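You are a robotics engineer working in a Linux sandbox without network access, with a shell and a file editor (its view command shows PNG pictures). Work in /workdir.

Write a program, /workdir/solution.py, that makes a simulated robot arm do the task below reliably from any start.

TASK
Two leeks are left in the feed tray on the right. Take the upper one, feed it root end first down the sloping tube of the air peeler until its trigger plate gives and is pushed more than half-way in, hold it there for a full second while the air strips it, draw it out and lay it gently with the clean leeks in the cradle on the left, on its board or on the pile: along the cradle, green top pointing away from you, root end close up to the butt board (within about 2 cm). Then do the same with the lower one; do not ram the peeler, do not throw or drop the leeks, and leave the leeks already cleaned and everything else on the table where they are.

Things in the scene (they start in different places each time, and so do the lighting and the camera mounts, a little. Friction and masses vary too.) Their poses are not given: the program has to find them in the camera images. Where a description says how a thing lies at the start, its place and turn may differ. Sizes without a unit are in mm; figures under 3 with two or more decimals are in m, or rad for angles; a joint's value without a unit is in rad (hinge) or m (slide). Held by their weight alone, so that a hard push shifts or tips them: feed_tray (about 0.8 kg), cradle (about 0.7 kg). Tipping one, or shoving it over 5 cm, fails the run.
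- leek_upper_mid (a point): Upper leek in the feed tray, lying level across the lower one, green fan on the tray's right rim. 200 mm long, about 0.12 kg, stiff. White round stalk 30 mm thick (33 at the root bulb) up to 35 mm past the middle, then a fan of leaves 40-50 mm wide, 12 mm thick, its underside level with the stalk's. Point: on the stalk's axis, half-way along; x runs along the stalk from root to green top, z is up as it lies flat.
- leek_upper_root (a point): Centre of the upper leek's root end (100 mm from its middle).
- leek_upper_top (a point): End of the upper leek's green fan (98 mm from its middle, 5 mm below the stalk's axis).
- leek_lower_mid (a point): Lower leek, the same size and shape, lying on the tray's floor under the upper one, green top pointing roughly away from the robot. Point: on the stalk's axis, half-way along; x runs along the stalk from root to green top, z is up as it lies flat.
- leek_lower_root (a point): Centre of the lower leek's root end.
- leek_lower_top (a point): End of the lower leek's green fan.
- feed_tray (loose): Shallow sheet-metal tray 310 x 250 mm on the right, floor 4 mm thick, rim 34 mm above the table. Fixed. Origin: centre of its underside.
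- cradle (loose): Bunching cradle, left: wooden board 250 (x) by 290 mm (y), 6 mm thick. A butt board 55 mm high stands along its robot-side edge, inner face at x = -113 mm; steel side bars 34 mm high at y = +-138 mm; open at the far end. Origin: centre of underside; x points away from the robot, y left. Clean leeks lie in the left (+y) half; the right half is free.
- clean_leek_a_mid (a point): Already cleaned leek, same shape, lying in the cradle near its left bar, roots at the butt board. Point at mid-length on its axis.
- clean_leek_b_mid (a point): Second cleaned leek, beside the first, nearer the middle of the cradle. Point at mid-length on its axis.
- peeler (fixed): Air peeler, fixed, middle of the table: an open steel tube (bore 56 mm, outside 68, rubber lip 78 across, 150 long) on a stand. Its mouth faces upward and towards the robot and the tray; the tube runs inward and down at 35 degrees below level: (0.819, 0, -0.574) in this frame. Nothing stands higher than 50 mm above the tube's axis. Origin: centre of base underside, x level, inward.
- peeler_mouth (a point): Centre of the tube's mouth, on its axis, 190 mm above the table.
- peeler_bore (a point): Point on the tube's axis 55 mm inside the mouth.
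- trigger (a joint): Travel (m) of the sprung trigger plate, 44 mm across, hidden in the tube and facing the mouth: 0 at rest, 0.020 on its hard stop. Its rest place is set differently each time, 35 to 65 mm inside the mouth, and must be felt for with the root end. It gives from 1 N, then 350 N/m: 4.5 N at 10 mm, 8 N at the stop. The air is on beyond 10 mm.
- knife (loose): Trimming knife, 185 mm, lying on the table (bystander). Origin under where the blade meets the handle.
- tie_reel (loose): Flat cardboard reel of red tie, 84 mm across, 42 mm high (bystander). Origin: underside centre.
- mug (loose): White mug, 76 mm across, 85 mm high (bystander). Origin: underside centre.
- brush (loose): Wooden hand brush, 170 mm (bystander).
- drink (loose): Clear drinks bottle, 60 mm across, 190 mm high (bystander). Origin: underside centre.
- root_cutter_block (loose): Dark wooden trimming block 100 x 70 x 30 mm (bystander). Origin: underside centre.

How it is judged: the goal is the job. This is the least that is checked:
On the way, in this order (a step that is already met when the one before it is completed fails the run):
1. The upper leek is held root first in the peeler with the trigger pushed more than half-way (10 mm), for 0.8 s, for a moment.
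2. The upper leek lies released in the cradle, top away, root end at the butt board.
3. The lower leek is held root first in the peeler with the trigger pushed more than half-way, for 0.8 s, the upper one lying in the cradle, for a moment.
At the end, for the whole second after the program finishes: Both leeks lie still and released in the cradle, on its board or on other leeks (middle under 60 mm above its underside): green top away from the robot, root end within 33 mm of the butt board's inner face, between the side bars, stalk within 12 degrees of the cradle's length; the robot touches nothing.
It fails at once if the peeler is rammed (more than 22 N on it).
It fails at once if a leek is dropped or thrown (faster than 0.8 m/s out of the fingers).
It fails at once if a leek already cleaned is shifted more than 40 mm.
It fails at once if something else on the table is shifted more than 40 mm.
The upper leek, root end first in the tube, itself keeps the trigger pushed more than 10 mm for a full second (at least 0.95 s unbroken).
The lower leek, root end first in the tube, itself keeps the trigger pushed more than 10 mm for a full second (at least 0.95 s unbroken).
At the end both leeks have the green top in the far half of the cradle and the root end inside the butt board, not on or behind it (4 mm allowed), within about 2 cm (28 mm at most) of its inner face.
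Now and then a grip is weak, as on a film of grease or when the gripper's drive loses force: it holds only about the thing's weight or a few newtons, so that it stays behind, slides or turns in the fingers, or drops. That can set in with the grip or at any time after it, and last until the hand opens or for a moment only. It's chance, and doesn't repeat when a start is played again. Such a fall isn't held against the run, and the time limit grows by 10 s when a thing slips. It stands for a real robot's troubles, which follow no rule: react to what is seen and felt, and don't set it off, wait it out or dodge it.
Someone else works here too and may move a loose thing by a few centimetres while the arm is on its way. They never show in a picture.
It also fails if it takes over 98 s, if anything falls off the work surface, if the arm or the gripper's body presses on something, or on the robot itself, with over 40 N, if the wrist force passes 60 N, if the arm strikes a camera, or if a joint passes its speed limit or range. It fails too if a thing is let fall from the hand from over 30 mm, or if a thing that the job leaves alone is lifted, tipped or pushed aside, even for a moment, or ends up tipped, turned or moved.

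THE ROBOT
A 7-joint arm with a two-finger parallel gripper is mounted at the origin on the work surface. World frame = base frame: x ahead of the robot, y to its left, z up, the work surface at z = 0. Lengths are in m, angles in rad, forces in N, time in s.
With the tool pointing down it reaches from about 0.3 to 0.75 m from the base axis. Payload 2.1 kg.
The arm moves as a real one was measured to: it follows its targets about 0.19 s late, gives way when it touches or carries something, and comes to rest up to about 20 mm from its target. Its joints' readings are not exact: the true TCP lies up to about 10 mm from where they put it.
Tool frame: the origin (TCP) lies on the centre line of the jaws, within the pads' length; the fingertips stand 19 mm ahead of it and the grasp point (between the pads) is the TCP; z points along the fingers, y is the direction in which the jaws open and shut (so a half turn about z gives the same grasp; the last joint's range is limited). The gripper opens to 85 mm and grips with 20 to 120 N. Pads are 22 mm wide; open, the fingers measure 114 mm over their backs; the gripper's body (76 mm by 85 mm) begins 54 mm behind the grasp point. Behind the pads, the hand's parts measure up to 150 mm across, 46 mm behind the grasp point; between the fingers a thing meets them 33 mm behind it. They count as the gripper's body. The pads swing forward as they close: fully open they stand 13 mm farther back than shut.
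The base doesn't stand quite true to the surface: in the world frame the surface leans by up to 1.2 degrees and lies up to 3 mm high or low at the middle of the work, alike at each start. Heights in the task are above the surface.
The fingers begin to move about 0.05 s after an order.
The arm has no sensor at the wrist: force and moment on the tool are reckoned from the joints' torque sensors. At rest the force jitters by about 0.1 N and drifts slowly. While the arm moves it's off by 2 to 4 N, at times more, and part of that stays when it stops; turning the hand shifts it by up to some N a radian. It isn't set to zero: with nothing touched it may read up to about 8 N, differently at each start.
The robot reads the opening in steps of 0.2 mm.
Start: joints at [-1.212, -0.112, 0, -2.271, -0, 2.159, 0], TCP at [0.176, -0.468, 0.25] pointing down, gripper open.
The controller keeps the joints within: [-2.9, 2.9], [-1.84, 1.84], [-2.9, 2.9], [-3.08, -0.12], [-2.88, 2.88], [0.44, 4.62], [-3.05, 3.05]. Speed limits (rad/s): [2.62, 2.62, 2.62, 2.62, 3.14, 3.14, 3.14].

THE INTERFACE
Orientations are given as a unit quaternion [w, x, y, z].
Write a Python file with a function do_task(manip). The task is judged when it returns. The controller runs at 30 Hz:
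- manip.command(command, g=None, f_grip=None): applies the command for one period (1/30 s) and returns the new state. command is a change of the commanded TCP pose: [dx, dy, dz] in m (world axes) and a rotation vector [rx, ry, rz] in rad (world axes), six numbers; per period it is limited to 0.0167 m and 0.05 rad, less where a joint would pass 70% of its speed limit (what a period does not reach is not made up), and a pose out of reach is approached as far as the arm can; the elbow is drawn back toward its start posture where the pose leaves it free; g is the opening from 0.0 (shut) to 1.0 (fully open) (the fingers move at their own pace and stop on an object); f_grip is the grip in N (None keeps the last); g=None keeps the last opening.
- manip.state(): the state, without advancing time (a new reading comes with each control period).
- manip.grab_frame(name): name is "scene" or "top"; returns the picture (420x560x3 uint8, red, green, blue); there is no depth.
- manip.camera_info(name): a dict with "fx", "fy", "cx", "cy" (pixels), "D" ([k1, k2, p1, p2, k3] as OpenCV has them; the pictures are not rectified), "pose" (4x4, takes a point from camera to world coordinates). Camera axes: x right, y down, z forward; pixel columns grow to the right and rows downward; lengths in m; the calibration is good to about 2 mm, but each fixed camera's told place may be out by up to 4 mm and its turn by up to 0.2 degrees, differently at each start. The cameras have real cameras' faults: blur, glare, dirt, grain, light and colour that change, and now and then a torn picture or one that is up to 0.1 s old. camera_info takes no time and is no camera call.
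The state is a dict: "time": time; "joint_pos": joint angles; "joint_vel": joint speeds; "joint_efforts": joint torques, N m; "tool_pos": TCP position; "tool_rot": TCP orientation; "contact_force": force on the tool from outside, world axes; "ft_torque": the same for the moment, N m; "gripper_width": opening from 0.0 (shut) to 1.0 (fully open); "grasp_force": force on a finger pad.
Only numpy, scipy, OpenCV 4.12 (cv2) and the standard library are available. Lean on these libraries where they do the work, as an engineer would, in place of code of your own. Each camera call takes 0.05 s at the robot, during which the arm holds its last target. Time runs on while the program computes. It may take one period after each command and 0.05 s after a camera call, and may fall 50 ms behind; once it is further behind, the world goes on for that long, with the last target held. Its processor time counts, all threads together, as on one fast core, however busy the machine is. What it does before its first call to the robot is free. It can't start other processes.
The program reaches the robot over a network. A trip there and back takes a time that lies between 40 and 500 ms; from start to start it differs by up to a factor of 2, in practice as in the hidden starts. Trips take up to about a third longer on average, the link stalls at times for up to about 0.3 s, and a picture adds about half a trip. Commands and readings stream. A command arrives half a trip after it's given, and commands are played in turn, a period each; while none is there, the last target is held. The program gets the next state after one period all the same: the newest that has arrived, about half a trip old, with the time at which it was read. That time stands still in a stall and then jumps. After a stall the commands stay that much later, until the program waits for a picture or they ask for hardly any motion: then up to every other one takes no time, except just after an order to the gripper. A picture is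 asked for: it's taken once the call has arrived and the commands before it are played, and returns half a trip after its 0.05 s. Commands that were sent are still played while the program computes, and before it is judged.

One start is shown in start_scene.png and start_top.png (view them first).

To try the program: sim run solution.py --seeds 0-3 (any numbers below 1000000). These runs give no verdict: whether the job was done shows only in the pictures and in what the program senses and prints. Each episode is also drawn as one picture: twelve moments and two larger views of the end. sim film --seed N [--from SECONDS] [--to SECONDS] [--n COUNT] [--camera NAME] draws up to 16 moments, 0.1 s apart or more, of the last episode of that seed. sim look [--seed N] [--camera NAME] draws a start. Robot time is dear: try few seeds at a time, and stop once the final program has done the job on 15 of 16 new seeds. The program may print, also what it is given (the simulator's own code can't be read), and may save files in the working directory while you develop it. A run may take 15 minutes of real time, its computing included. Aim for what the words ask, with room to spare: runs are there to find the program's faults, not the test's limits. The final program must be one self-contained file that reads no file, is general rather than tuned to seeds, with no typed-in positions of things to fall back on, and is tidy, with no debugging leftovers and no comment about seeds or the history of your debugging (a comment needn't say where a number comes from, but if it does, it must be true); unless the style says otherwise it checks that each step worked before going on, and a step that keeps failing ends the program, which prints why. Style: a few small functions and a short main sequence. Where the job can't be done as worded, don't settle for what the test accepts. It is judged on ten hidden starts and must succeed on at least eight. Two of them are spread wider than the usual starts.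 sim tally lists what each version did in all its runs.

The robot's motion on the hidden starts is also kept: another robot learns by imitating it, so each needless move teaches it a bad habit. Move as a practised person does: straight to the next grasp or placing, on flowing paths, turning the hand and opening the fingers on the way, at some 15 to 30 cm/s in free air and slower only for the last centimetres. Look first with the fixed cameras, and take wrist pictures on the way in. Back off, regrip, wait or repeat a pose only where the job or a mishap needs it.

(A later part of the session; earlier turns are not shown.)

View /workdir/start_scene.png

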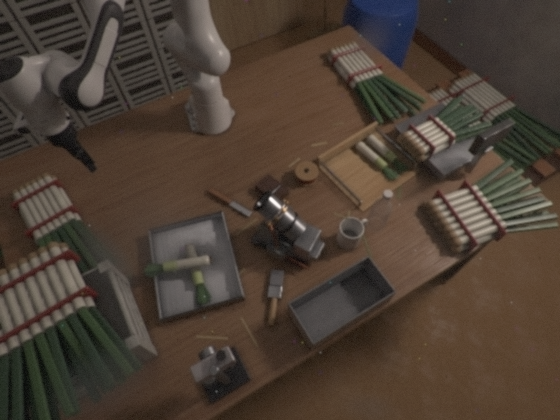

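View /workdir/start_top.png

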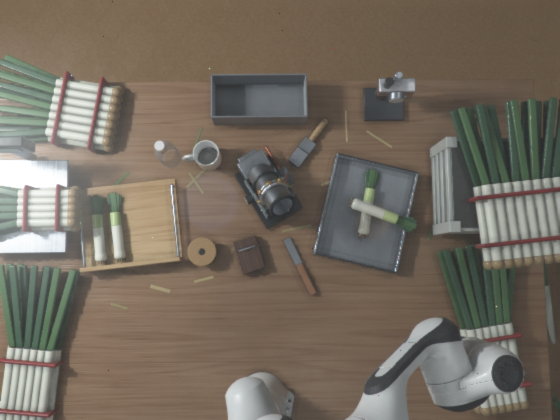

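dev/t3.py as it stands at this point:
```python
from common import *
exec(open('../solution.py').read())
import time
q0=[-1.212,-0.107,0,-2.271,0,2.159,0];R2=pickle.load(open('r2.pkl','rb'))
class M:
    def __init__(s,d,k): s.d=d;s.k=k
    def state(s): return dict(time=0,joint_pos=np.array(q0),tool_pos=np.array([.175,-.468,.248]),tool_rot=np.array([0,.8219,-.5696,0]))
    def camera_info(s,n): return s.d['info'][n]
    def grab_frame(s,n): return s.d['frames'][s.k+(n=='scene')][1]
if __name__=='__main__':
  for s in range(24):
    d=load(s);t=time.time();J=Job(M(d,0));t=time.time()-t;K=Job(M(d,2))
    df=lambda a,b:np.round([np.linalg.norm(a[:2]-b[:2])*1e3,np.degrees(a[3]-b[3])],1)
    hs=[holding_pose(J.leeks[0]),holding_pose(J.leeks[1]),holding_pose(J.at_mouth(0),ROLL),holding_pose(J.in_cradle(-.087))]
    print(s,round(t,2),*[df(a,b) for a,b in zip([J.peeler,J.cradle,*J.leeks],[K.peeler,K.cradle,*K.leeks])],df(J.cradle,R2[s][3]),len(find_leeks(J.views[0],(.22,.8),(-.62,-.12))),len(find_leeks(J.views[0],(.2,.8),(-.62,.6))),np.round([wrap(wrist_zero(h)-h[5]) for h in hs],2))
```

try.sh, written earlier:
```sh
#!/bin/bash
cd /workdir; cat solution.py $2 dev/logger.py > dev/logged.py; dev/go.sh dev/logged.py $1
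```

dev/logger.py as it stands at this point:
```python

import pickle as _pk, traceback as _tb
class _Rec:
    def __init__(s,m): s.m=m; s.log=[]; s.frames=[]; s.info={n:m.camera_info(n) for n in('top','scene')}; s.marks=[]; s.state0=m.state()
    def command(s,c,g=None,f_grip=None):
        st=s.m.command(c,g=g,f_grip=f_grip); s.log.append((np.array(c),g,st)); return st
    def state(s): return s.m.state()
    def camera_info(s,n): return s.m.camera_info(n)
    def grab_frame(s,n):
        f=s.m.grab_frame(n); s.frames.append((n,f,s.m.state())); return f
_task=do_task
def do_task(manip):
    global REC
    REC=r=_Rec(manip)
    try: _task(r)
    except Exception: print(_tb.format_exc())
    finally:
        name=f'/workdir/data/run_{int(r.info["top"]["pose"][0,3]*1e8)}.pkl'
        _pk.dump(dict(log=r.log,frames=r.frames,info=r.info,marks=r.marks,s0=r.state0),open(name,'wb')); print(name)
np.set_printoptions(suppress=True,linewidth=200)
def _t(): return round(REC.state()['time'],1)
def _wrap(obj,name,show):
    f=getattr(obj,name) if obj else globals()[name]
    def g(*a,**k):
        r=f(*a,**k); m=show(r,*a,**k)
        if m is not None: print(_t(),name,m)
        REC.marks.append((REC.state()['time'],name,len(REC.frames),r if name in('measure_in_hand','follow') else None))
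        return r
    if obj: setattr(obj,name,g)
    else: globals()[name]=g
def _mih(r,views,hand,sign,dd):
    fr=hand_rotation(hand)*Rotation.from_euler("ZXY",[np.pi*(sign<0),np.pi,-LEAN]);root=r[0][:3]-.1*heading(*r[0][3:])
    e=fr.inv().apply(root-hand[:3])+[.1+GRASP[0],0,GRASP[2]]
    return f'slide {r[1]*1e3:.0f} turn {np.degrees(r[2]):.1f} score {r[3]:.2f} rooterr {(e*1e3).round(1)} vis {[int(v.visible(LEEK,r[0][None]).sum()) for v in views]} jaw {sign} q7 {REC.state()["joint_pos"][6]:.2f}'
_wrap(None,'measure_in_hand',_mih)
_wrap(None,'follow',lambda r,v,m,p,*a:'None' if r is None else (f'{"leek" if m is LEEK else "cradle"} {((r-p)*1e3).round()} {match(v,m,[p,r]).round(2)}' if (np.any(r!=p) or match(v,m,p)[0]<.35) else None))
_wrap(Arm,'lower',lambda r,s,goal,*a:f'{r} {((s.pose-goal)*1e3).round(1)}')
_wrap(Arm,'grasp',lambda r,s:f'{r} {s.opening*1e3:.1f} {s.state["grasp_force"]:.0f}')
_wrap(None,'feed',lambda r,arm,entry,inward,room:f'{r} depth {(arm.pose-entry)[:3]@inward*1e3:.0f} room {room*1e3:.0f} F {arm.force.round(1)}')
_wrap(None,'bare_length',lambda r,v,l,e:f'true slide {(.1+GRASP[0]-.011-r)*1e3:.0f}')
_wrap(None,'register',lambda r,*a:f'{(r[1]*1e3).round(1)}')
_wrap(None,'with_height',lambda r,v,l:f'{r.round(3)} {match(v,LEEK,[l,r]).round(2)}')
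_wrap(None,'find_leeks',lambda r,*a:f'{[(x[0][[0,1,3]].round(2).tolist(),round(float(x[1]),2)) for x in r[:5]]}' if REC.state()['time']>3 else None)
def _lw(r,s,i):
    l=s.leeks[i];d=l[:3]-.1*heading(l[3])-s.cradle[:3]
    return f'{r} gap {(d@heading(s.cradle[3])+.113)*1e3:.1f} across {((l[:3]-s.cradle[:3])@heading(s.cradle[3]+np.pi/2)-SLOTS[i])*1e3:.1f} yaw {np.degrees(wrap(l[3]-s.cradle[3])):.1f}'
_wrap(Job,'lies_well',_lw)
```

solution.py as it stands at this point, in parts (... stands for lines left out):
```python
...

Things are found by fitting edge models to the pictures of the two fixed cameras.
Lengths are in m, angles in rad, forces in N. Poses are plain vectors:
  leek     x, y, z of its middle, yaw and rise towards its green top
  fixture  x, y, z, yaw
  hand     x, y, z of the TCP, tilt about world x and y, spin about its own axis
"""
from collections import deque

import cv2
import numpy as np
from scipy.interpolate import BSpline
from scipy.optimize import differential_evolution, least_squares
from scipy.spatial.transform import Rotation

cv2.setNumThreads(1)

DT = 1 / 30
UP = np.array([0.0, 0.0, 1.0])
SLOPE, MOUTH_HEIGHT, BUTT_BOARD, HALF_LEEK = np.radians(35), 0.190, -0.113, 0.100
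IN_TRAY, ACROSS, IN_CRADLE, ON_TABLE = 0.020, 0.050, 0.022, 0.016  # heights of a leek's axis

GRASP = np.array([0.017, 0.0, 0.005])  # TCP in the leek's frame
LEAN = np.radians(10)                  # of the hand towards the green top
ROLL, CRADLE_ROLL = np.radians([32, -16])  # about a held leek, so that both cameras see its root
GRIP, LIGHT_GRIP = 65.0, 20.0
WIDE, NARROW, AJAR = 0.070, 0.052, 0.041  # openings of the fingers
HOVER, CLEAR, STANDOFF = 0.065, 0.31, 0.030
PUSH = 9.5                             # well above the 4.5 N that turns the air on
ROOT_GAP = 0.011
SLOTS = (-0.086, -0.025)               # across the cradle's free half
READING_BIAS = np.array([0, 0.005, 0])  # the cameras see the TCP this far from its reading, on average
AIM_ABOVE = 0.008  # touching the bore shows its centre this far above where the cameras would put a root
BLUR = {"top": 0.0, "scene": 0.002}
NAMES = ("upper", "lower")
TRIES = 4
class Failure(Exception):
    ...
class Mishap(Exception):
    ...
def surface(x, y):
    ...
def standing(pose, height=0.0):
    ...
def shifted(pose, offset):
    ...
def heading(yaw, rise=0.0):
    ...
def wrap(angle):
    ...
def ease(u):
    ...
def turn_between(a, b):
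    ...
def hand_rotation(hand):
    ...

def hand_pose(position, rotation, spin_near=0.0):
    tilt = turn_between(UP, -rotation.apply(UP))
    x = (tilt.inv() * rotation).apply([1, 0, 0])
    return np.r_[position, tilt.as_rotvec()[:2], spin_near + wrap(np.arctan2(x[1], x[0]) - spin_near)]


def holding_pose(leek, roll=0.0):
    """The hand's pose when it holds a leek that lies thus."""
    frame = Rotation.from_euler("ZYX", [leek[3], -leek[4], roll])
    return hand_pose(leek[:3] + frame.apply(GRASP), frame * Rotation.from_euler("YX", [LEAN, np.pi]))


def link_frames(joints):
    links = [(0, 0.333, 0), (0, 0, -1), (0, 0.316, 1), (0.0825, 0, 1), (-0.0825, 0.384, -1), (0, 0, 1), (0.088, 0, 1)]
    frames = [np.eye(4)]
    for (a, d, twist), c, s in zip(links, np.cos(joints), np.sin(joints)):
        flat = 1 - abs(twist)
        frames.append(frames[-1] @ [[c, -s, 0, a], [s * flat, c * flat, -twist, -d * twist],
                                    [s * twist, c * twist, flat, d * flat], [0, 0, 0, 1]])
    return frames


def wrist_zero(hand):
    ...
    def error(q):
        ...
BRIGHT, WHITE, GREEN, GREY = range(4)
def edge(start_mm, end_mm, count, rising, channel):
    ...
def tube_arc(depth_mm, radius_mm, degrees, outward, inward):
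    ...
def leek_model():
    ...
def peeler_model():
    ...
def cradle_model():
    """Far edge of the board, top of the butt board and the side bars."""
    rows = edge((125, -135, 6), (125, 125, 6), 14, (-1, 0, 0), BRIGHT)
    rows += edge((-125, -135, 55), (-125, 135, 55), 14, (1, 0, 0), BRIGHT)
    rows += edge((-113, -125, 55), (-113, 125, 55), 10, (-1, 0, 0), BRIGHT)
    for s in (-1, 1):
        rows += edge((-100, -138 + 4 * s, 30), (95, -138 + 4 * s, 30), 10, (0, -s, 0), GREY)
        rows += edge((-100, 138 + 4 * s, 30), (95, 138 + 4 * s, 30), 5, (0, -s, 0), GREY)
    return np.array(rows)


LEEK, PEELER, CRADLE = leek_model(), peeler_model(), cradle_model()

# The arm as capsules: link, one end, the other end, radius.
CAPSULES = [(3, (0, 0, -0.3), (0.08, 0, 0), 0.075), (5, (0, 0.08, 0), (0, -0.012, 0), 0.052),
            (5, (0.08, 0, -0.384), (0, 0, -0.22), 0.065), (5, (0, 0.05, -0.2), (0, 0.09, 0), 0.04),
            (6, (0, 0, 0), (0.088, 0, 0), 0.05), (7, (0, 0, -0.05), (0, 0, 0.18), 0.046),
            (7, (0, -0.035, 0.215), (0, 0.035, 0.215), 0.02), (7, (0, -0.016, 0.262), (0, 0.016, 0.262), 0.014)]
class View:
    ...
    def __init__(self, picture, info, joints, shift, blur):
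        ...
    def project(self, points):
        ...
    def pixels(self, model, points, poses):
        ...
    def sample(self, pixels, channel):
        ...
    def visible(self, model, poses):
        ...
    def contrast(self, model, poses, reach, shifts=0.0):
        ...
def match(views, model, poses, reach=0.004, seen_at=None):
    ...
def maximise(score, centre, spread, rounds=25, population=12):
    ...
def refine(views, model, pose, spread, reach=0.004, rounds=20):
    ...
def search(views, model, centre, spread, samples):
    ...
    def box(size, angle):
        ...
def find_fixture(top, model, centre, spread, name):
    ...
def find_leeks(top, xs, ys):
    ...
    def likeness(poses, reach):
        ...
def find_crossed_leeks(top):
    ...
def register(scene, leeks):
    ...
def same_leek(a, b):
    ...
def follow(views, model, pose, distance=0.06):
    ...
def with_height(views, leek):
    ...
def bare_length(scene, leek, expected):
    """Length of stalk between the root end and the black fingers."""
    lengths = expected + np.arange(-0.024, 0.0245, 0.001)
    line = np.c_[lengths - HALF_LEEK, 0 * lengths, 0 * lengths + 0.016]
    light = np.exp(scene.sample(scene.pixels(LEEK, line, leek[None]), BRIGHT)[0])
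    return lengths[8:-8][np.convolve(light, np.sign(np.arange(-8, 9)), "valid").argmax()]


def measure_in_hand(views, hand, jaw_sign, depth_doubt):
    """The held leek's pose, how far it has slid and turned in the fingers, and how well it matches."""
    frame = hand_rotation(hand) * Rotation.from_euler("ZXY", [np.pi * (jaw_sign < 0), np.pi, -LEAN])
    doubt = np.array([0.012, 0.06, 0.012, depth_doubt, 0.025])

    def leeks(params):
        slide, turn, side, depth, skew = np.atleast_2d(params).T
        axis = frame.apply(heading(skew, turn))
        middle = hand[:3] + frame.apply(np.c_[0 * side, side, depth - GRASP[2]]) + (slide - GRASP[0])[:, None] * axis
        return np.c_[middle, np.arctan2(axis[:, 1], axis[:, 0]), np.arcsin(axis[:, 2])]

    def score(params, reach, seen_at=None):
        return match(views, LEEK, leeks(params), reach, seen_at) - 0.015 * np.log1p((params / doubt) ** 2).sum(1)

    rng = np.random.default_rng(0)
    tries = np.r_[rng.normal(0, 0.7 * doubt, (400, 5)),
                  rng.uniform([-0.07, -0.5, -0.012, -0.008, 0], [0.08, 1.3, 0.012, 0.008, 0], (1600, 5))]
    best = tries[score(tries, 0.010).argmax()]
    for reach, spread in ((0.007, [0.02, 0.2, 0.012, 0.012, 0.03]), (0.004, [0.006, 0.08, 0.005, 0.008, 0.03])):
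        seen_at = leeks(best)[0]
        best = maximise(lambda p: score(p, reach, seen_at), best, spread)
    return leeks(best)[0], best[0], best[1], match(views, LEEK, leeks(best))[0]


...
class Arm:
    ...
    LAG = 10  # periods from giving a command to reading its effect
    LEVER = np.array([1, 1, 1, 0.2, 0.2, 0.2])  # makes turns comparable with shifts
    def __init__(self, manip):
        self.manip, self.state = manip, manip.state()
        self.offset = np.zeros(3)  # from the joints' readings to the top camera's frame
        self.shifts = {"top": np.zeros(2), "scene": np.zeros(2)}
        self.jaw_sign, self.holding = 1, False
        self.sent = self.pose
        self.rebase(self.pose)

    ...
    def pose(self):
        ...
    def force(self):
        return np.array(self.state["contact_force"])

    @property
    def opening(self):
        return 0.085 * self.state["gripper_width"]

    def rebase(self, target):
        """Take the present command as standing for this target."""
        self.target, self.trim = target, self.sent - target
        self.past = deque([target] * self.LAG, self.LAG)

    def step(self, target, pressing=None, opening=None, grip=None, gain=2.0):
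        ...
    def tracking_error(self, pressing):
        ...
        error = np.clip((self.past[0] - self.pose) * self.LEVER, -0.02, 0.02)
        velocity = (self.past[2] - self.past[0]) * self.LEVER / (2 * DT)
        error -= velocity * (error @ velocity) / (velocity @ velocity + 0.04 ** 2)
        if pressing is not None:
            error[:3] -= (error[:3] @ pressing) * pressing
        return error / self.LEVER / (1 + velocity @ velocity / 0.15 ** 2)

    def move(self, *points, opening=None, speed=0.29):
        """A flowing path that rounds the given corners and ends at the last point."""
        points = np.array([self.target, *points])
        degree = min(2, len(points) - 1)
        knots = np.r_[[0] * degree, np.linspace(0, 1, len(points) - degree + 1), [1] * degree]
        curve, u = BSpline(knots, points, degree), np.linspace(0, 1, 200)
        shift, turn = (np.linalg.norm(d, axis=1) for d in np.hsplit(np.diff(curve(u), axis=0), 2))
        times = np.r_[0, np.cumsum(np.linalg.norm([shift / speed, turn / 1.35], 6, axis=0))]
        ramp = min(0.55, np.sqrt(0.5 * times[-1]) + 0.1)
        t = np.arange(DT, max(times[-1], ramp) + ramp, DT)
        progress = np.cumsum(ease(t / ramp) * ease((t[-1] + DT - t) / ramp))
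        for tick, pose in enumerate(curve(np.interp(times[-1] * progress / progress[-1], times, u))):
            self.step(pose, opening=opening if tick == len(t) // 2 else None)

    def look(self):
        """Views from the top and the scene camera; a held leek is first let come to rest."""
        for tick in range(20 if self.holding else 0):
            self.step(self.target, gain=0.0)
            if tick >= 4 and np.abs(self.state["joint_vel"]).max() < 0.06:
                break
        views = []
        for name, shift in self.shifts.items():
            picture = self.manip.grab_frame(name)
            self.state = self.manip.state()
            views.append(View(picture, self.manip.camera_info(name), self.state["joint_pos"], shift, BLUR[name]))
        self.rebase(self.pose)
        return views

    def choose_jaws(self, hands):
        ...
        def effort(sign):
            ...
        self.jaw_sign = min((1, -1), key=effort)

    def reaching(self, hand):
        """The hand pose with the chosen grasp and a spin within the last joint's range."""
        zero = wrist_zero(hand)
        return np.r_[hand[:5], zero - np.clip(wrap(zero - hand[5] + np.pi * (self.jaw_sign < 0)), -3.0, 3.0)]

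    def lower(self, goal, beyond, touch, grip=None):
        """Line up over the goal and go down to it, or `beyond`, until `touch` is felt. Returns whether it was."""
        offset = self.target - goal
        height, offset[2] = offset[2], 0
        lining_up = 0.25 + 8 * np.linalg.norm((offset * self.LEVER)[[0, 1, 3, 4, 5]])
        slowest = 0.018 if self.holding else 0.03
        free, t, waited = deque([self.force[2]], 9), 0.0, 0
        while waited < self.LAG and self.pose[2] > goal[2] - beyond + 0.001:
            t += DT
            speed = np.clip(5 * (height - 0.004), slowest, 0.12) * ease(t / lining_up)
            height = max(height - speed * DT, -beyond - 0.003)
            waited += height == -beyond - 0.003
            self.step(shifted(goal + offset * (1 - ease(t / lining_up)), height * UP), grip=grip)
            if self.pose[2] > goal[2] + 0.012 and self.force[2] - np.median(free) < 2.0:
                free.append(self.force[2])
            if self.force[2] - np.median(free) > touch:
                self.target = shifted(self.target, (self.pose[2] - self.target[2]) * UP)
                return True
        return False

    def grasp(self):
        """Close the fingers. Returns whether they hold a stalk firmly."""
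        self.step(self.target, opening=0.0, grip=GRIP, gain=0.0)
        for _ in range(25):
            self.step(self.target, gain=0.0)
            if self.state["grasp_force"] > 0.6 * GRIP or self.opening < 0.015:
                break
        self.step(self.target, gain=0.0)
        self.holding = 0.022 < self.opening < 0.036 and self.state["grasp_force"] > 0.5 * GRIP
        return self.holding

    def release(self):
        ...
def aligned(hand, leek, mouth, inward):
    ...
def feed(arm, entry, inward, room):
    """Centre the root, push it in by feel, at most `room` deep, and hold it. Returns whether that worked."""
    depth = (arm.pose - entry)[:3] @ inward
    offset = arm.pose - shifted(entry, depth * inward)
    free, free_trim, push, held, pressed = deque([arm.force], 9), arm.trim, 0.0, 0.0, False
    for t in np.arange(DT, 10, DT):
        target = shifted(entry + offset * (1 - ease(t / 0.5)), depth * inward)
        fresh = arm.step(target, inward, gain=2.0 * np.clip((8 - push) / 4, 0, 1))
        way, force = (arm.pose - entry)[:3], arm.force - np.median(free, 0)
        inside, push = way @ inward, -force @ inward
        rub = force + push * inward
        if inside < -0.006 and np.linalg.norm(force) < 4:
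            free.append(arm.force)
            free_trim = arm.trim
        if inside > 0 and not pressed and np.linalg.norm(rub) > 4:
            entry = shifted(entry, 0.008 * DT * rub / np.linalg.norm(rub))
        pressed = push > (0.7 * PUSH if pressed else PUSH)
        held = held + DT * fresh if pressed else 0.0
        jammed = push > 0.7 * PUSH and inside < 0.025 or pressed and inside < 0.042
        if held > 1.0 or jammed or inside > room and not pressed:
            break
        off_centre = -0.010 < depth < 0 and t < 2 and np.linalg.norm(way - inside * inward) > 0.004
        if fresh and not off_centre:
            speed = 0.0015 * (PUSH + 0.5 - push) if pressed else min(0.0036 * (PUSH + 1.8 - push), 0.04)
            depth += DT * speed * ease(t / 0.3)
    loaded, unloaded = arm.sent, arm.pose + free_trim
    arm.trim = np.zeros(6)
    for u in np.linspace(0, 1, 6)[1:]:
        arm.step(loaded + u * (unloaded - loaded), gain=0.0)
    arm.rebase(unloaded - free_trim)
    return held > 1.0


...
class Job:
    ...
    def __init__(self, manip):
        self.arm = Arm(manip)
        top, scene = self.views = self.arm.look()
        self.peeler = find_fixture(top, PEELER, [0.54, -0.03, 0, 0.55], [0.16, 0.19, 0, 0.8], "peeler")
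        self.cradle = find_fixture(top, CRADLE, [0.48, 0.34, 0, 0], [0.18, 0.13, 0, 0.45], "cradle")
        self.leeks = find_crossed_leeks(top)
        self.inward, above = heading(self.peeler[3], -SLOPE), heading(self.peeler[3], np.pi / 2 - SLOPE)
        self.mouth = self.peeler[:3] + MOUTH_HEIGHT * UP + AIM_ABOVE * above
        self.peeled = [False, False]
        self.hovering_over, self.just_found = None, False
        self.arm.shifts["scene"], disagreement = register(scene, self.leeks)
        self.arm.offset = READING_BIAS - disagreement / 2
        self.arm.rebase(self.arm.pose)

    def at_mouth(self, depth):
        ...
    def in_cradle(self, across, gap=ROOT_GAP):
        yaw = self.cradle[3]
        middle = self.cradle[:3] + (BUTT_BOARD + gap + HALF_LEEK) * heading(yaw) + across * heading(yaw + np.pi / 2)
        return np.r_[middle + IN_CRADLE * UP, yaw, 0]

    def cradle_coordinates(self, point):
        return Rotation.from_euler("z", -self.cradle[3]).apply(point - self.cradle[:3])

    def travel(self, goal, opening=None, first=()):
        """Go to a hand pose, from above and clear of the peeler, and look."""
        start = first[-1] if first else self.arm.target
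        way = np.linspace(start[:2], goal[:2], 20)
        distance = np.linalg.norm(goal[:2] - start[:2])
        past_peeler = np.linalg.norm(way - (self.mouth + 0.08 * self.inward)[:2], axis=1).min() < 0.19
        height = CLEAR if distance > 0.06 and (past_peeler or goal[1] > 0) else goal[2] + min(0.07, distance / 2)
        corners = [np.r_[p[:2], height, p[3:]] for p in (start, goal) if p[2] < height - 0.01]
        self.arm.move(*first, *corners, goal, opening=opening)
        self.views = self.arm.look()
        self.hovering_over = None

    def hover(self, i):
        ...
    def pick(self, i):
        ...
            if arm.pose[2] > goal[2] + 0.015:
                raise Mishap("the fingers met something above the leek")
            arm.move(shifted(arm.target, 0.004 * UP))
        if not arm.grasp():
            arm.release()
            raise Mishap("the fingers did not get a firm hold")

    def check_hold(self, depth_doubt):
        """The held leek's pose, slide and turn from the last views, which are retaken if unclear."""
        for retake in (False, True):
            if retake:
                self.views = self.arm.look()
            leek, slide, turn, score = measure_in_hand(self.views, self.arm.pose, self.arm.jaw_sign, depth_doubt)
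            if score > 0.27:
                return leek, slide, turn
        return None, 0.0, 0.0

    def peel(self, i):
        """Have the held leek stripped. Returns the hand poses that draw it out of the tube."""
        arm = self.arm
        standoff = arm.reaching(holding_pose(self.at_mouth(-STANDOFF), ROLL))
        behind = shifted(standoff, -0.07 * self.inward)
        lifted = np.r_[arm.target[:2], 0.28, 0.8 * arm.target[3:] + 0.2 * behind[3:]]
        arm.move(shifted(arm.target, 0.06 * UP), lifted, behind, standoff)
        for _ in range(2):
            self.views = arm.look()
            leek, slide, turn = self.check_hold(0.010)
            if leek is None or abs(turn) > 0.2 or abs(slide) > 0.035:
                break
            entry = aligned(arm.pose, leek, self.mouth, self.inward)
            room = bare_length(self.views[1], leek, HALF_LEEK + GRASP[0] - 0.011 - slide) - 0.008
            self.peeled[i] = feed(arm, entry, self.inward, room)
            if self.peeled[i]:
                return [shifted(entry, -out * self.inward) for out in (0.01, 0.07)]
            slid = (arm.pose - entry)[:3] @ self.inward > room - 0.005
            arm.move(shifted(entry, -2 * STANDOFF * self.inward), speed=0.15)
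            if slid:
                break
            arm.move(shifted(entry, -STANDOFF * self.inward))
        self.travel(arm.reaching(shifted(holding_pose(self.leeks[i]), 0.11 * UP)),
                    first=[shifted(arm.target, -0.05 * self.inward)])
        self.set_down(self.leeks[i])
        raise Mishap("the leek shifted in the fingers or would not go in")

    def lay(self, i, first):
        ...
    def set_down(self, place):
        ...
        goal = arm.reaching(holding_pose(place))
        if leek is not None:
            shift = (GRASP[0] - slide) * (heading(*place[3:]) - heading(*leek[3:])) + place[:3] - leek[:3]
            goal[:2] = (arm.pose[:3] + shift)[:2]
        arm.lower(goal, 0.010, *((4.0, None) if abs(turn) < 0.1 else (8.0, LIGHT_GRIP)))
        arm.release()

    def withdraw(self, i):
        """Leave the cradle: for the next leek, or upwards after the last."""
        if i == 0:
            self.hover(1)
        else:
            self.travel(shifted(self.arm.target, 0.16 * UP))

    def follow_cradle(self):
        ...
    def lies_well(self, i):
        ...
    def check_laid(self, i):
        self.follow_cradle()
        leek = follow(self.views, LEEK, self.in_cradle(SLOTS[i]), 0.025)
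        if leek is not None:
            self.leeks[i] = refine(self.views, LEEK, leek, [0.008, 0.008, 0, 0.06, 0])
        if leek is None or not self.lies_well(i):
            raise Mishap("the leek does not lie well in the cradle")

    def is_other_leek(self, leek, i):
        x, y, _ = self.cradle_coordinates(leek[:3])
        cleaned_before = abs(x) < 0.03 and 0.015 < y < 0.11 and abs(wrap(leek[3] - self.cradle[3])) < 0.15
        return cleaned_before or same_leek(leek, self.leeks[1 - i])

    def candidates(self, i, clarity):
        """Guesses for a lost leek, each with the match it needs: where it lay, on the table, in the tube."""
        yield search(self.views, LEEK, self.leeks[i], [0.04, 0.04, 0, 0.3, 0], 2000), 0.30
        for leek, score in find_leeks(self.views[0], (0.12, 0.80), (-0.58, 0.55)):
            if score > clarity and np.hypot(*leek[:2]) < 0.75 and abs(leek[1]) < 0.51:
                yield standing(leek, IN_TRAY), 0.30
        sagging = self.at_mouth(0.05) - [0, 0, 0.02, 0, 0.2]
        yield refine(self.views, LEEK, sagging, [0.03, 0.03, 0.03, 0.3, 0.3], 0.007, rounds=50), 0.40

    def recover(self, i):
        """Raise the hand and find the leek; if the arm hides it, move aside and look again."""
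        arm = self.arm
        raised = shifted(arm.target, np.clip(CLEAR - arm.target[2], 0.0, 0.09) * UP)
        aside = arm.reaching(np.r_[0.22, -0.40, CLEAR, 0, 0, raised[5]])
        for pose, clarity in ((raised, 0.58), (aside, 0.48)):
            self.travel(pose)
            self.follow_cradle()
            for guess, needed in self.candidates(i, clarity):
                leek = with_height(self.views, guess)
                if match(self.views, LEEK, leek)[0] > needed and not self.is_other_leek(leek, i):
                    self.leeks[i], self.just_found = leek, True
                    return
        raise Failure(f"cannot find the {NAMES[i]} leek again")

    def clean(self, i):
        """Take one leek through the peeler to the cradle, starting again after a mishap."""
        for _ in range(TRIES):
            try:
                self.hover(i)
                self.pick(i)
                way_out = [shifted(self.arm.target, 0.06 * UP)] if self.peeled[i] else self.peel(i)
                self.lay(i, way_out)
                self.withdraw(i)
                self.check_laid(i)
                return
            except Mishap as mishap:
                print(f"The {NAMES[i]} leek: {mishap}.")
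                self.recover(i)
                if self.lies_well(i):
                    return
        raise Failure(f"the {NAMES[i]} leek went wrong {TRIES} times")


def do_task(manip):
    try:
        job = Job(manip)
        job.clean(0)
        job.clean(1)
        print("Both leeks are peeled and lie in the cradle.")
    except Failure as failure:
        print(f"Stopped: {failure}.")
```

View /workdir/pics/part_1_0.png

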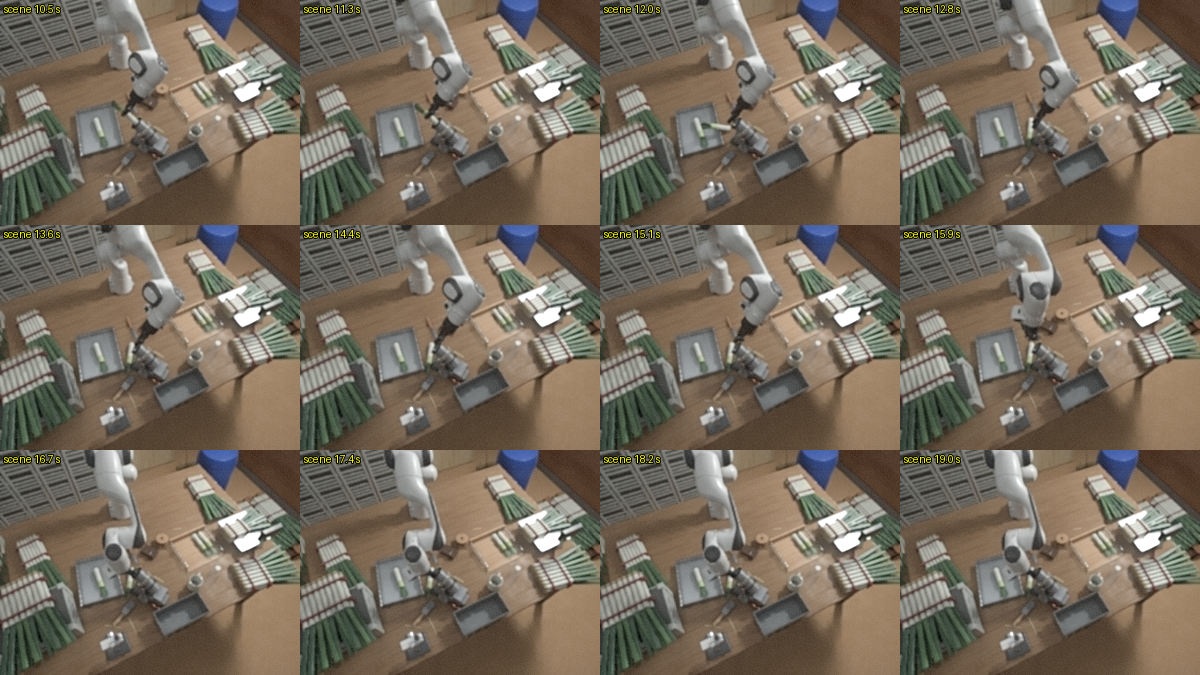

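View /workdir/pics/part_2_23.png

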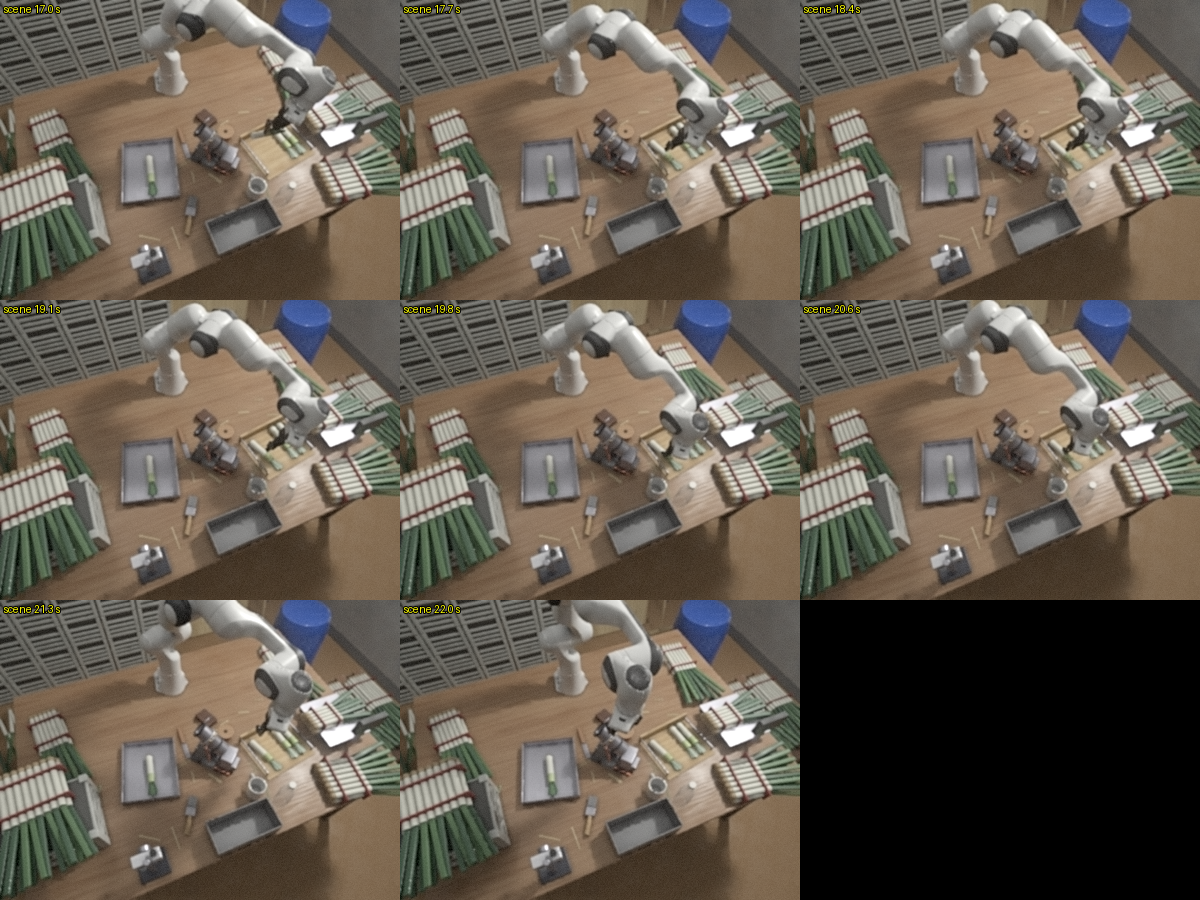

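```bash
cd /workdir; python3 - <<'E'
s=open('solution.py').read()
def rep(a,b):
    global s
    assert s.count(a)==1,a
    s=s.replace(a,b)
def between(a,b,new):
    global s
    i=s.index(a);j=s.index(b,i);s=s[:i]+new+s[j:]
between("def holding_pose","def link_frames",'''def holding_pose(leek, roll=0.0, lean=LEAN):
    """The hand's pose when it holds a leek that lies thus."""
    frame = Rotation.from_euler("ZYX", [leek[3], -leek[4], roll])
    return hand_pose(leek[:3] + frame.apply(GRASP), frame * Rotation.from_euler("YX", [lean, np.pi]))


def backwards(hand):
    return -hand_rotation(hand).apply(UP)


''')
rep('''def measure_in_hand(views, hand, jaw_sign, depth_doubt):''','''def measure_in_hand(views, hand, jaw_sign, lean, depth_doubt):''')
rep("np.pi, -LEAN])","np.pi, -lean])")
rep("(7, (0, -0.035, 0.215)","(7, (0.04, 0.04, 0.07), (0.04, 0.04, 0.09), 0.035),\n            (7, (0, -0.035, 0.215)")
rep("ROLL, CRADLE_ROLL = np.radians([32, -16])","ROLL, CRADLE_ROLL = np.radians([32, -14])")
rep("        self.jaw_sign, self.holding = 1, False\n","        self.jaw_sign, self.lean = 1, LEAN\n        self.holding, self.needs_firm_grip = False, False\n        self.stale, self.backlog = 0, 0.0  # periods without a reading; periods that a stall has delayed commands\n")
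between("    def rebase(self","    def move(self",'''    @property
    def promptness(self):
        """Factor that slows feedback while commands are delayed."""
        return self.LAG / (self.LAG + self.backlog)

    def rebase(self, target):
        """Take the present command as standing for this target."""
        self.target, self.trim = target, self.sent - target
        self.past = deque([target] * 3 * self.LAG, 3 * self.LAG)

    def step(self, target, pressing=None, opening=None, grip=None, gain=2.0):
        """One period; nothing is trimmed in the direction `pressing`. Returns the time that counts as gone by."""
        wanted = target + self.trim
        move, turn = wanted[:3] - self.sent[:3], (hand_rotation(wanted) * hand_rotation(self.sent).inv()).as_rotvec()
        share = 1 / max(1, np.linalg.norm(move) / 0.016, np.linalg.norm(turn) / 0.049)
        before = self.state["time"]
        self.state = self.manip.command(share * np.r_[move, turn], g=None if opening is None else opening / 0.085,
                                        f_grip=grip)
        self.sent, self.target = self.sent + share * (wanted - self.sent), target
        self.past.append(target)
        self.stale = 0 if self.state["time"] > before else self.stale + 1
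        catching_up = 0.5 if np.linalg.norm(move) < 1e-4 else 0.0
        self.backlog = np.clip(self.backlog - catching_up, min(0.7 * max(self.stale - 1, 0), self.LAG), self.LAG)
        if not self.stale:
            self.trim = self.trim + gain * self.promptness * DT * self.tracking_error(pressing)
        self.watch()
        return DT if self.stale < 2 else 0.0

    def tracking_error(self, pressing):
        """The error that is not explained by lag, faded out at speed."""
        due = -self.LAG - round(self.backlog)
        error = np.clip((self.past[due] - self.pose) * self.LEVER, -0.02, 0.02)
        velocity = (self.past[due + 2] - self.past[due]) * self.LEVER / (2 * DT)
        error -= velocity * (error @ velocity) / (velocity @ velocity + 0.04 ** 2)
        if pressing is not None:
            error[:3] -= (error[:3] @ pressing) * pressing
        return error / self.LEVER / (1 + velocity @ velocity / 0.15 ** 2)

    def watch(self):
        if self.holding and self.opening < 0.015:
            self.holding = False
            raise Mishap("it slipped out of the fingers")
        if self.holding and self.needs_firm_grip and self.state["grasp_force"] < 0.25 * GRIP:
            raise Mishap("the grip went weak")

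''')
rep('''        self.rebase(self.pose)
        return views''','''        self.backlog = 0.0
        self.rebase(self.pose)
        return views''')
rep('''            self.step(pose, opening=opening if tick == len(t) // 2 else None)
''','''            self.step(pose, opening=opening if tick == len(t) // 2 else None)
            if np.linalg.norm(self.force) > max(25, force_before + 5):
                self.target = self.pose
                raise Mishap("the hand met an obstacle")
''')
rep("        for tick, pose in enumerate(curve(","        force_before = np.linalg.norm(self.force)\n        for tick, pose in enumerate(curve(")
between("    def lower(self","    def grasp(self",'''    def lower(self, goal, beyond, touch, up=UP, grip=None):
        """Line up over the goal and go down to it, or `beyond`, until `touch` is felt. Returns whether it was."""
        height = (self.target - goal)[:3] @ up
        offset = self.target - shifted(goal, height * up)
        lining_up = 0.25 + 10 * np.linalg.norm(offset * self.LEVER)
        slowest = 0.018 if self.holding else 0.03
        free, t, waited = deque([self.force @ up], 9), 0.0, 0
        while waited < self.LAG + self.backlog:
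            dt = self.step(shifted(goal + offset * (1 - ease(t / lining_up)), height * up), grip=grip)
            left, force = (self.pose - goal)[:3] @ up, self.force @ up - np.median(free)
            if force > touch:
                self.target = shifted(self.target, ((self.pose - self.target)[:3] @ up) * up)
                return True
            if left < 0.001 - beyond:
                break
            if left > 0.012 and force < 2:
                free.append(self.force @ up)
            t += dt
            speed = np.clip(5 * (height - 0.004), slowest, 0.12) * ease(t / (1.2 * lining_up)) * self.promptness
            height = max(height - speed * dt, -beyond - 0.003)
            waited += height == -beyond - 0.003
        return False

''')
rep('''        return self.holding
''','''        self.needs_firm_grip = True
        return self.holding
''')
between("    for t in np.arange(DT, 10, DT):","    loaded, unloaded",'''    t = 0.0
    while t < 10 and held <= 1.0:
        target = shifted(entry + offset * (1 - ease(t / 0.5)), depth * inward)
        dt = arm.step(target, inward, gain=2.0 * np.clip((8 - push) / 4, 0, 1))
        way, force = (arm.pose - entry)[:3], arm.force - np.median(free, 0)
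        inside, push = way @ inward, -force @ inward
        rub = force + push * inward
        if inside < -0.006 and np.linalg.norm(force) < 4:
            free.append(arm.force)
            free_trim = arm.trim
        pressed = push > (0.7 * PUSH if pressed else PUSH)
        if inside > 0 and not pressed and np.linalg.norm(rub) > 4:
            entry = shifted(entry, 0.008 * dt * rub / np.linalg.norm(rub))
        on_lip, too_shallow = push > 5 and inside < 0.02, pressed and inside < 0.042
        if on_lip or too_shallow or inside > room and not pressed:
            break
        t, held = t + dt, held + dt if pressed else 0.0
        off_centre = np.linalg.norm(way - inside * inward) if depth < 0.004 and t < 2.5 else 0.0
        speed = 0.0015 * (PUSH + 0.5 - push) if pressed else min(0.0036 * (PUSH + 1.8 - push), 0.04)
        if depth > -0.010:
            speed *= np.clip((0.005 - off_centre) / 0.003, 0, 1)
        depth += dt * speed * ease(t / 0.3) * arm.promptness
''')
between("    def travel(self","    def check_hold",'''    def travel(self, goal, opening=None, first=(), up=UP):
        """Go to a hand pose, clear of the peeler and arriving from the side `up`, and look."""
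        start = first[-1] if first else self.arm.target
        way = np.linspace(start[:2], goal[:2], 20)
        distance = np.linalg.norm(goal[:2] - start[:2])
        past_peeler = np.linalg.norm(way - (self.mouth + 0.08 * self.inward)[:2], axis=1).min() < 0.19
        height = CLEAR if distance > 0.06 and (past_peeler or goal[1] > 0) else goal[2] + min(0.07, distance / 2)
        corners = [shifted(p, (height - p[2]) * u / u[2]) for p, u in ((start, UP), (goal, up)) if p[2] < height - 0.01]
        self.hovering_over = None
        self.arm.move(*first, *corners, goal, opening=opening)
        self.views = self.arm.look()

    def clearance(self, hand):
        """How far the hand stays from the peeler as it comes in along its own axis."""
        sign = self.arm.jaw_sign
        spheres = [(0, y, -z) for y in (-0.033, 0.033) for z in np.arange(0.05, 0.3, 0.025)]
        spheres += [(0.04 * sign, 0.04 * sign, -z) for z in (0.17, 0.2, 0.23)]
        centres = hand[:3] + hand_rotation(hand).apply(spheres)
        tube = self.mouth + np.outer(np.linspace(0.015, 0.17, 8), self.inward)
        stand = [np.r_[p[:2], z] + y * heading(self.peeler[3] + np.pi / 2)
                 for p in tube[1:] for y in (-0.02, 0.02) for z in (0.04, 0.09)]
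        return cdist(centres, np.r_[tube, stand]).min() - 0.08

    def grasp_pose(self, leek):
        """The grasp of a lying leek, tilted only as far as the peeler demands, and the side it is reached from."""
        tilts = sorted(np.radians([(r, e) for r in range(-25, 26, 5) for e in range(-18, 25, 6)]), key=np.linalg.norm)
        for roll, extra_lean in tilts:
            hand = holding_pose(leek, roll, LEAN + extra_lean)
            if self.clearance(hand) > 0.012:
                self.arm.lean = LEAN + extra_lean
                up = backwards(hand) if roll or extra_lean else UP
                return self.arm.reaching(shifted(hand, 0.012 * abs(roll) * up)), up
        raise Failure("a leek lies too close to the peeler to be grasped")

    def hover(self, i):
        """Stand over a leek with open fingers, narrower after a mishap, when other things may lie close."""
        if self.hovering_over == i:
            return
        hands = [holding_pose(self.leeks[i]), holding_pose(self.at_mouth(0), ROLL), holding_pose(self.in_cradle(SLOTS[i]))]
        self.arm.choose_jaws(hands[::2] if self.peeled[i] else hands)
        goal, up = self.grasp_pose(self.leeks[i])
        self.travel(shifted(goal, HOVER * up), NARROW if self.just_found else WIDE, up=up)
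        self.hovering_over = i

    def pick(self, i):
        """Grasp the leek under the hand. Returns the hand poses that lift it."""
        arm, leek = self.arm, follow(self.views, LEEK, self.leeks[i], 0.02 if self.just_found else 0.06)
        self.just_found = False
        if leek is None:
            raise Mishap("it is not where it was")
        if leek is not self.leeks[i]:
            self.leeks[i] = with_height(self.views, leek)
        goal, self.way_up = self.grasp_pose(self.leeks[i])
        if arm.lower(goal, 0.0, 6.0, self.way_up):
            if arm.pose[2] > goal[2] + 0.015:
                raise Mishap("the fingers met something above it")
            arm.move(shifted(arm.target, 0.004 * UP))
        if not arm.grasp():
            arm.release()
            raise Mishap("the fingers did not get a firm hold")
        self.taken_at = arm.target
        return [shifted(arm.target, rise * self.way_up) for rise in (0.06, 0.27 - goal[2])]

''')
rep("self.arm.jaw_sign, depth_doubt)","self.arm.jaw_sign, self.arm.lean, depth_doubt)")
between("    def peel(self","    def withdraw(self",'''    def peel(self, i, lift):
        """Have the held leek stripped. Returns the hand poses that draw it out of the tube."""
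        arm = self.arm
        standoff = arm.reaching(holding_pose(self.at_mouth(-STANDOFF), ROLL, arm.lean))
        behind = shifted(standoff, -0.07 * self.inward)
        arm.move(lift[0], np.r_[lift[1][:3], 0.8 * lift[1][3:] + 0.2 * behind[3:]], behind, standoff)
        for nudge in RETRY_AIMS:
            self.views = arm.look()
            leek, slide, turn = self.check_hold(0.010)
            if leek is None or abs(turn) > 0.2 or abs(slide) > 0.035:
                raise Mishap("it has shifted in the fingers")
            entry = aligned(arm.pose, leek, self.mouth + nudge * heading(self.peeler[3] + np.pi / 2), self.inward)
            room = bare_length(self.views[1], leek, HALF_LEEK + GRASP[0] - 0.011 - slide) - 0.008
            if feed(arm, entry, self.inward, room):
                self.peeled[i] = True
                return [shifted(entry, -out * self.inward) for out in (0.01, 0.07)]
            if (arm.pose - entry)[:3] @ self.inward > room - 0.012:
                raise Mishap("it slid in the fingers instead of pushing the trigger")
            arm.move(shifted(entry, -2 * STANDOFF * self.inward), speed=0.15)
            arm.move(shifted(entry, -STANDOFF * self.inward))
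        raise Mishap("it would not go into the tube")

    def lay(self, i, first):
        """Carry the held leek by way of the poses `first` to the cradle and lay it in its place."""
        arm = self.arm
        arm.needs_firm_grip = False
        over_bare_board = holding_pose(self.in_cradle(max(SLOTS[i] - 0.012, -0.075), gap=0.02), CRADLE_ROLL, arm.lean)
        self.travel(arm.reaching(shifted(over_bare_board, HOVER * UP)), first=first)
        self.follow_cradle()
        leek, slide, turn = self.check_hold(0.003)
        place = self.leeks[i] = self.in_cradle(SLOTS[i])
        goal, early = arm.reaching(holding_pose(place, 0.0, arm.lean)), 0.0
        if leek is not None:
            shift = (GRASP[0] - slide) * (heading(*place[3:]) - heading(*leek[3:])) + place[:3] - leek[:3]
            early = np.clip(arm.pose[2] + shift[2] + 0.08 * abs(turn) - goal[2], 0.0, 0.012)
            goal[:3] = np.r_[(arm.pose[:3] + shift)[:2], goal[2] + early]
        if abs(turn) < 0.1:
            arm.lower(goal, 0.010 + early, 4.0)
        else:  # a leek that hangs askew levels itself in a light grip
            arm.lower(goal, 0.010 + early, 8.0, grip=LIGHT_GRIP)
        arm.release()

    def put_back(self):
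        """Lay a badly held leek down where it was taken from."""
        arm = self.arm
        arm.needs_firm_grip = False
        if np.linalg.norm((arm.target - self.taken_at)[:2]) > 0.03:
            inside = 0.15 - np.linalg.norm(arm.target[:3] - self.mouth)
            way_out = [shifted(arm.target, -(inside + out) * self.inward) for out in (0.0, 0.05)] if inside > 0 else ()
            self.travel(shifted(self.taken_at, 0.12 * self.way_up), first=way_out, up=self.way_up)
        arm.lower(self.taken_at, 0.0, 8.0, self.way_up, LIGHT_GRIP)
        arm.release()

''')
between("    def candidates(self","def do_task",'''    def candidates(self, i, clarity):
        """Guesses for a lost leek: near where it last lay, then anywhere within reach."""
        yield search(self.views, LEEK, self.leeks[i], [0.04, 0.04, 0, 0.3, 0], 2000)
        for leek, score in find_leeks(self.views[0], (0.12, 0.80), (-0.58, 0.55)):
            if score > clarity and np.hypot(*leek[:2]) < 0.75 and abs(leek[1]) < 0.51:
                yield standing(leek, IN_TRAY)

    def find_again(self, i):
        """Raise the hand and find the leek; if the arm hides it, move aside and look again."""
        arm = self.arm
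        at_tube = arm.target[2] > 0.18
        raised = shifted(arm.target, np.clip(CLEAR - arm.target[2], 0.0, 0.08) * (UP if at_tube else self.way_up))
        aside = arm.reaching(np.r_[0.22, -0.40, CLEAR, 0, 0, raised[5]])
        for pose, clarity in ((raised, 0.58), (aside, 0.48)):
            self.travel(pose, first=[] if pose is raised else [shifted(raised, max(0.25 - raised[2], 0) * self.way_up)])
            self.follow_cradle()
            for guess in self.candidates(i, clarity):
                leek = with_height(self.views, guess)
                if match(self.views, LEEK, leek)[0] > 0.3 and not self.is_other_leek(leek, i):
                    self.leeks[i], self.just_found = leek, True
                    return
        raise Failure(f"cannot find the {NAMES[i]} leek again")

    def recover(self, i):
        if self.arm.holding:
            with suppress(Mishap):
                self.put_back()
        self.find_again(i)

    def clean(self, i):
        """Take one leek through the peeler to the cradle, starting again after a mishap."""
        for _ in range(TRIES):
            try:
                self.hover(i)
                lift = self.pick(i)
                self.lay(i, self.peel(i, lift) if not self.peeled[i] else lift[:1])
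                self.withdraw(i)
                self.check_laid(i)
                return
            except Mishap as mishap:
                print(f"The {NAMES[i]} leek: {mishap}.")
                self.recover(i)
                if self.lies_well(i):
                    return
        raise Failure(f"the {NAMES[i]} leek went wrong {TRIES} times")


''')
rep('raise Mishap("the leek does not lie well in the cradle")','raise Mishap("it does not lie well in the cradle")')
rep("    except Failure as failure:","    except (Failure, Mishap) as failure:")
rep("self.hovering_over, self.just_found = None, False","self.hovering_over, self.just_found = None, False\n        self.taken_at, self.way_up = None, UP")
rep("from collections import deque\n","from collections import deque\nfrom contextlib import suppress\n")
rep("from scipy.spatial.transform","from scipy.spatial.distance import cdist\nfrom scipy.spatial.transform")
rep('NAMES = (','RETRY_AIMS = (0.0, 0.004, -0.004)  # to the left of the mouth, when the root catches on the lip\nNAMES = (')
open('solution.py','w').write(s)
l=open('dev/logger.py').read()
l=l.replace("def _mih(r,views,hand,sign,dd):","def _mih(r,views,hand,sign,lean,dd):").replace("np.pi,-LEAN])","np.pi,-lean])").replace("lambda r,s,goal,*a:","lambda r,s,goal,*a,**k:")
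open('dev/logger.py','w').write(l)
E
cat > dev/probe.py <<'E'
_feed0=feed
def feed(arm,entry,inward,room):
    left=np.cross(UP,inward);left/=np.linalg.norm(left);up=np.cross(inward,left);out=[]
    ok=_feed0(arm,entry,inward,room)
    if not ok: return ok
    c=shifted(entry,.026*inward);arm.move(c,speed=.05)
    for d in (left,-left,up,-up):
        for _ in range(12): arm.step(c)
        F=[];P=[]
        for k in range(90):
            arm.step(shifted(c,d*k*.0004));F.append(-arm.force@d);P.append((arm.pose-c)[:3]+hand_rotation(arm.pose).apply(hand_rotation(c).inv().apply(.117*inward))-.117*inward)
            if k>16 and F[-1]-np.median(F[12:22])>3: break
        out.append([P[-1]@d*1e3,P[-1]@inward*1e3]);arm.move(c)
    o=np.array(out);print('PROBE',o[:,0].round(1),'centre left',round((o[0,0]-o[1,0])/2,1),'up',round((o[2,0]-o[3,0])/2,1),'at',entry[:2].round(2),np.arctan2(inward[1],inward[0]).round(2))
    raise Failure('probed')
E
cd dev; python3 - <<'E'
from t3 import *
o=[]
for s in range(24):
    J=Job(M(load(s),0));c=[]
    for sign in (1,-1):
        J.arm.jaw_sign=sign
        c.append([J.clearance(holding_pose(l)) for l in J.leeks+[J.in_cradle(SLOTS[0])]])
    o.append(np.min(c,0))
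print((np.sort(o,0)[:4]*1e3).round())
E
cd ..; for s in 23 1 3 4 22 12; do dev/try.sh $s dev/probe.py | grep -e seed.*ran -e PROBE -e feed -e Trace -e Error -e leek:; done
```

```text
[[206.  89.  59.]
 [212.  89.  60.]
 [215.  97.  67.]
 [220. 115.  71.]]
seed 23: ran (28.17 s, 0.72 s of it while the program computed)
    PROBE [17.5  8.5 14.1 12.8] centre left 4.5 up 0.7 at [ 0.39 -0.08] 0.73
seed 1: ran (34.48 s, 1.02 s of it while the program computed)
    The upper leek: the grip went weak.
    PROBE [ 9.  16.9 15.4 11.4] centre left -4.0 up 2.0 at [0.42 0.06] 0.09
seed 3: ran (27.81 s, 0.86 s of it while the program computed)
    PROBE [16.5  6.7 15.7 10.2] centre left 4.9 up 2.7 at [ 0.48 -0.2 ] 0.54
seed 4: ran (29.07 s, 0.79 s of it while the program computed)
    PROBE [15.6 11.5 14.7 14.1] centre left 2.0 up 0.3 at [ 0.55 -0.15] 0.94
seed 22: ran (27.97 s, 0.78 s of it while the program computed)
    PROBE [19.8  6.3 10.3 11.6] centre left 6.7 up -0.7 at [ 0.52 -0.14] 0.44
seed 12: ran (34.06 s, 1.02 s of it while the program computed)
    The upper leek: the grip went weak.
    PROBE [ 9.6 17.9 15.3 15.8] centre left -4.2 up -0.3 at [ 0.43 -0.02] 0.98
```

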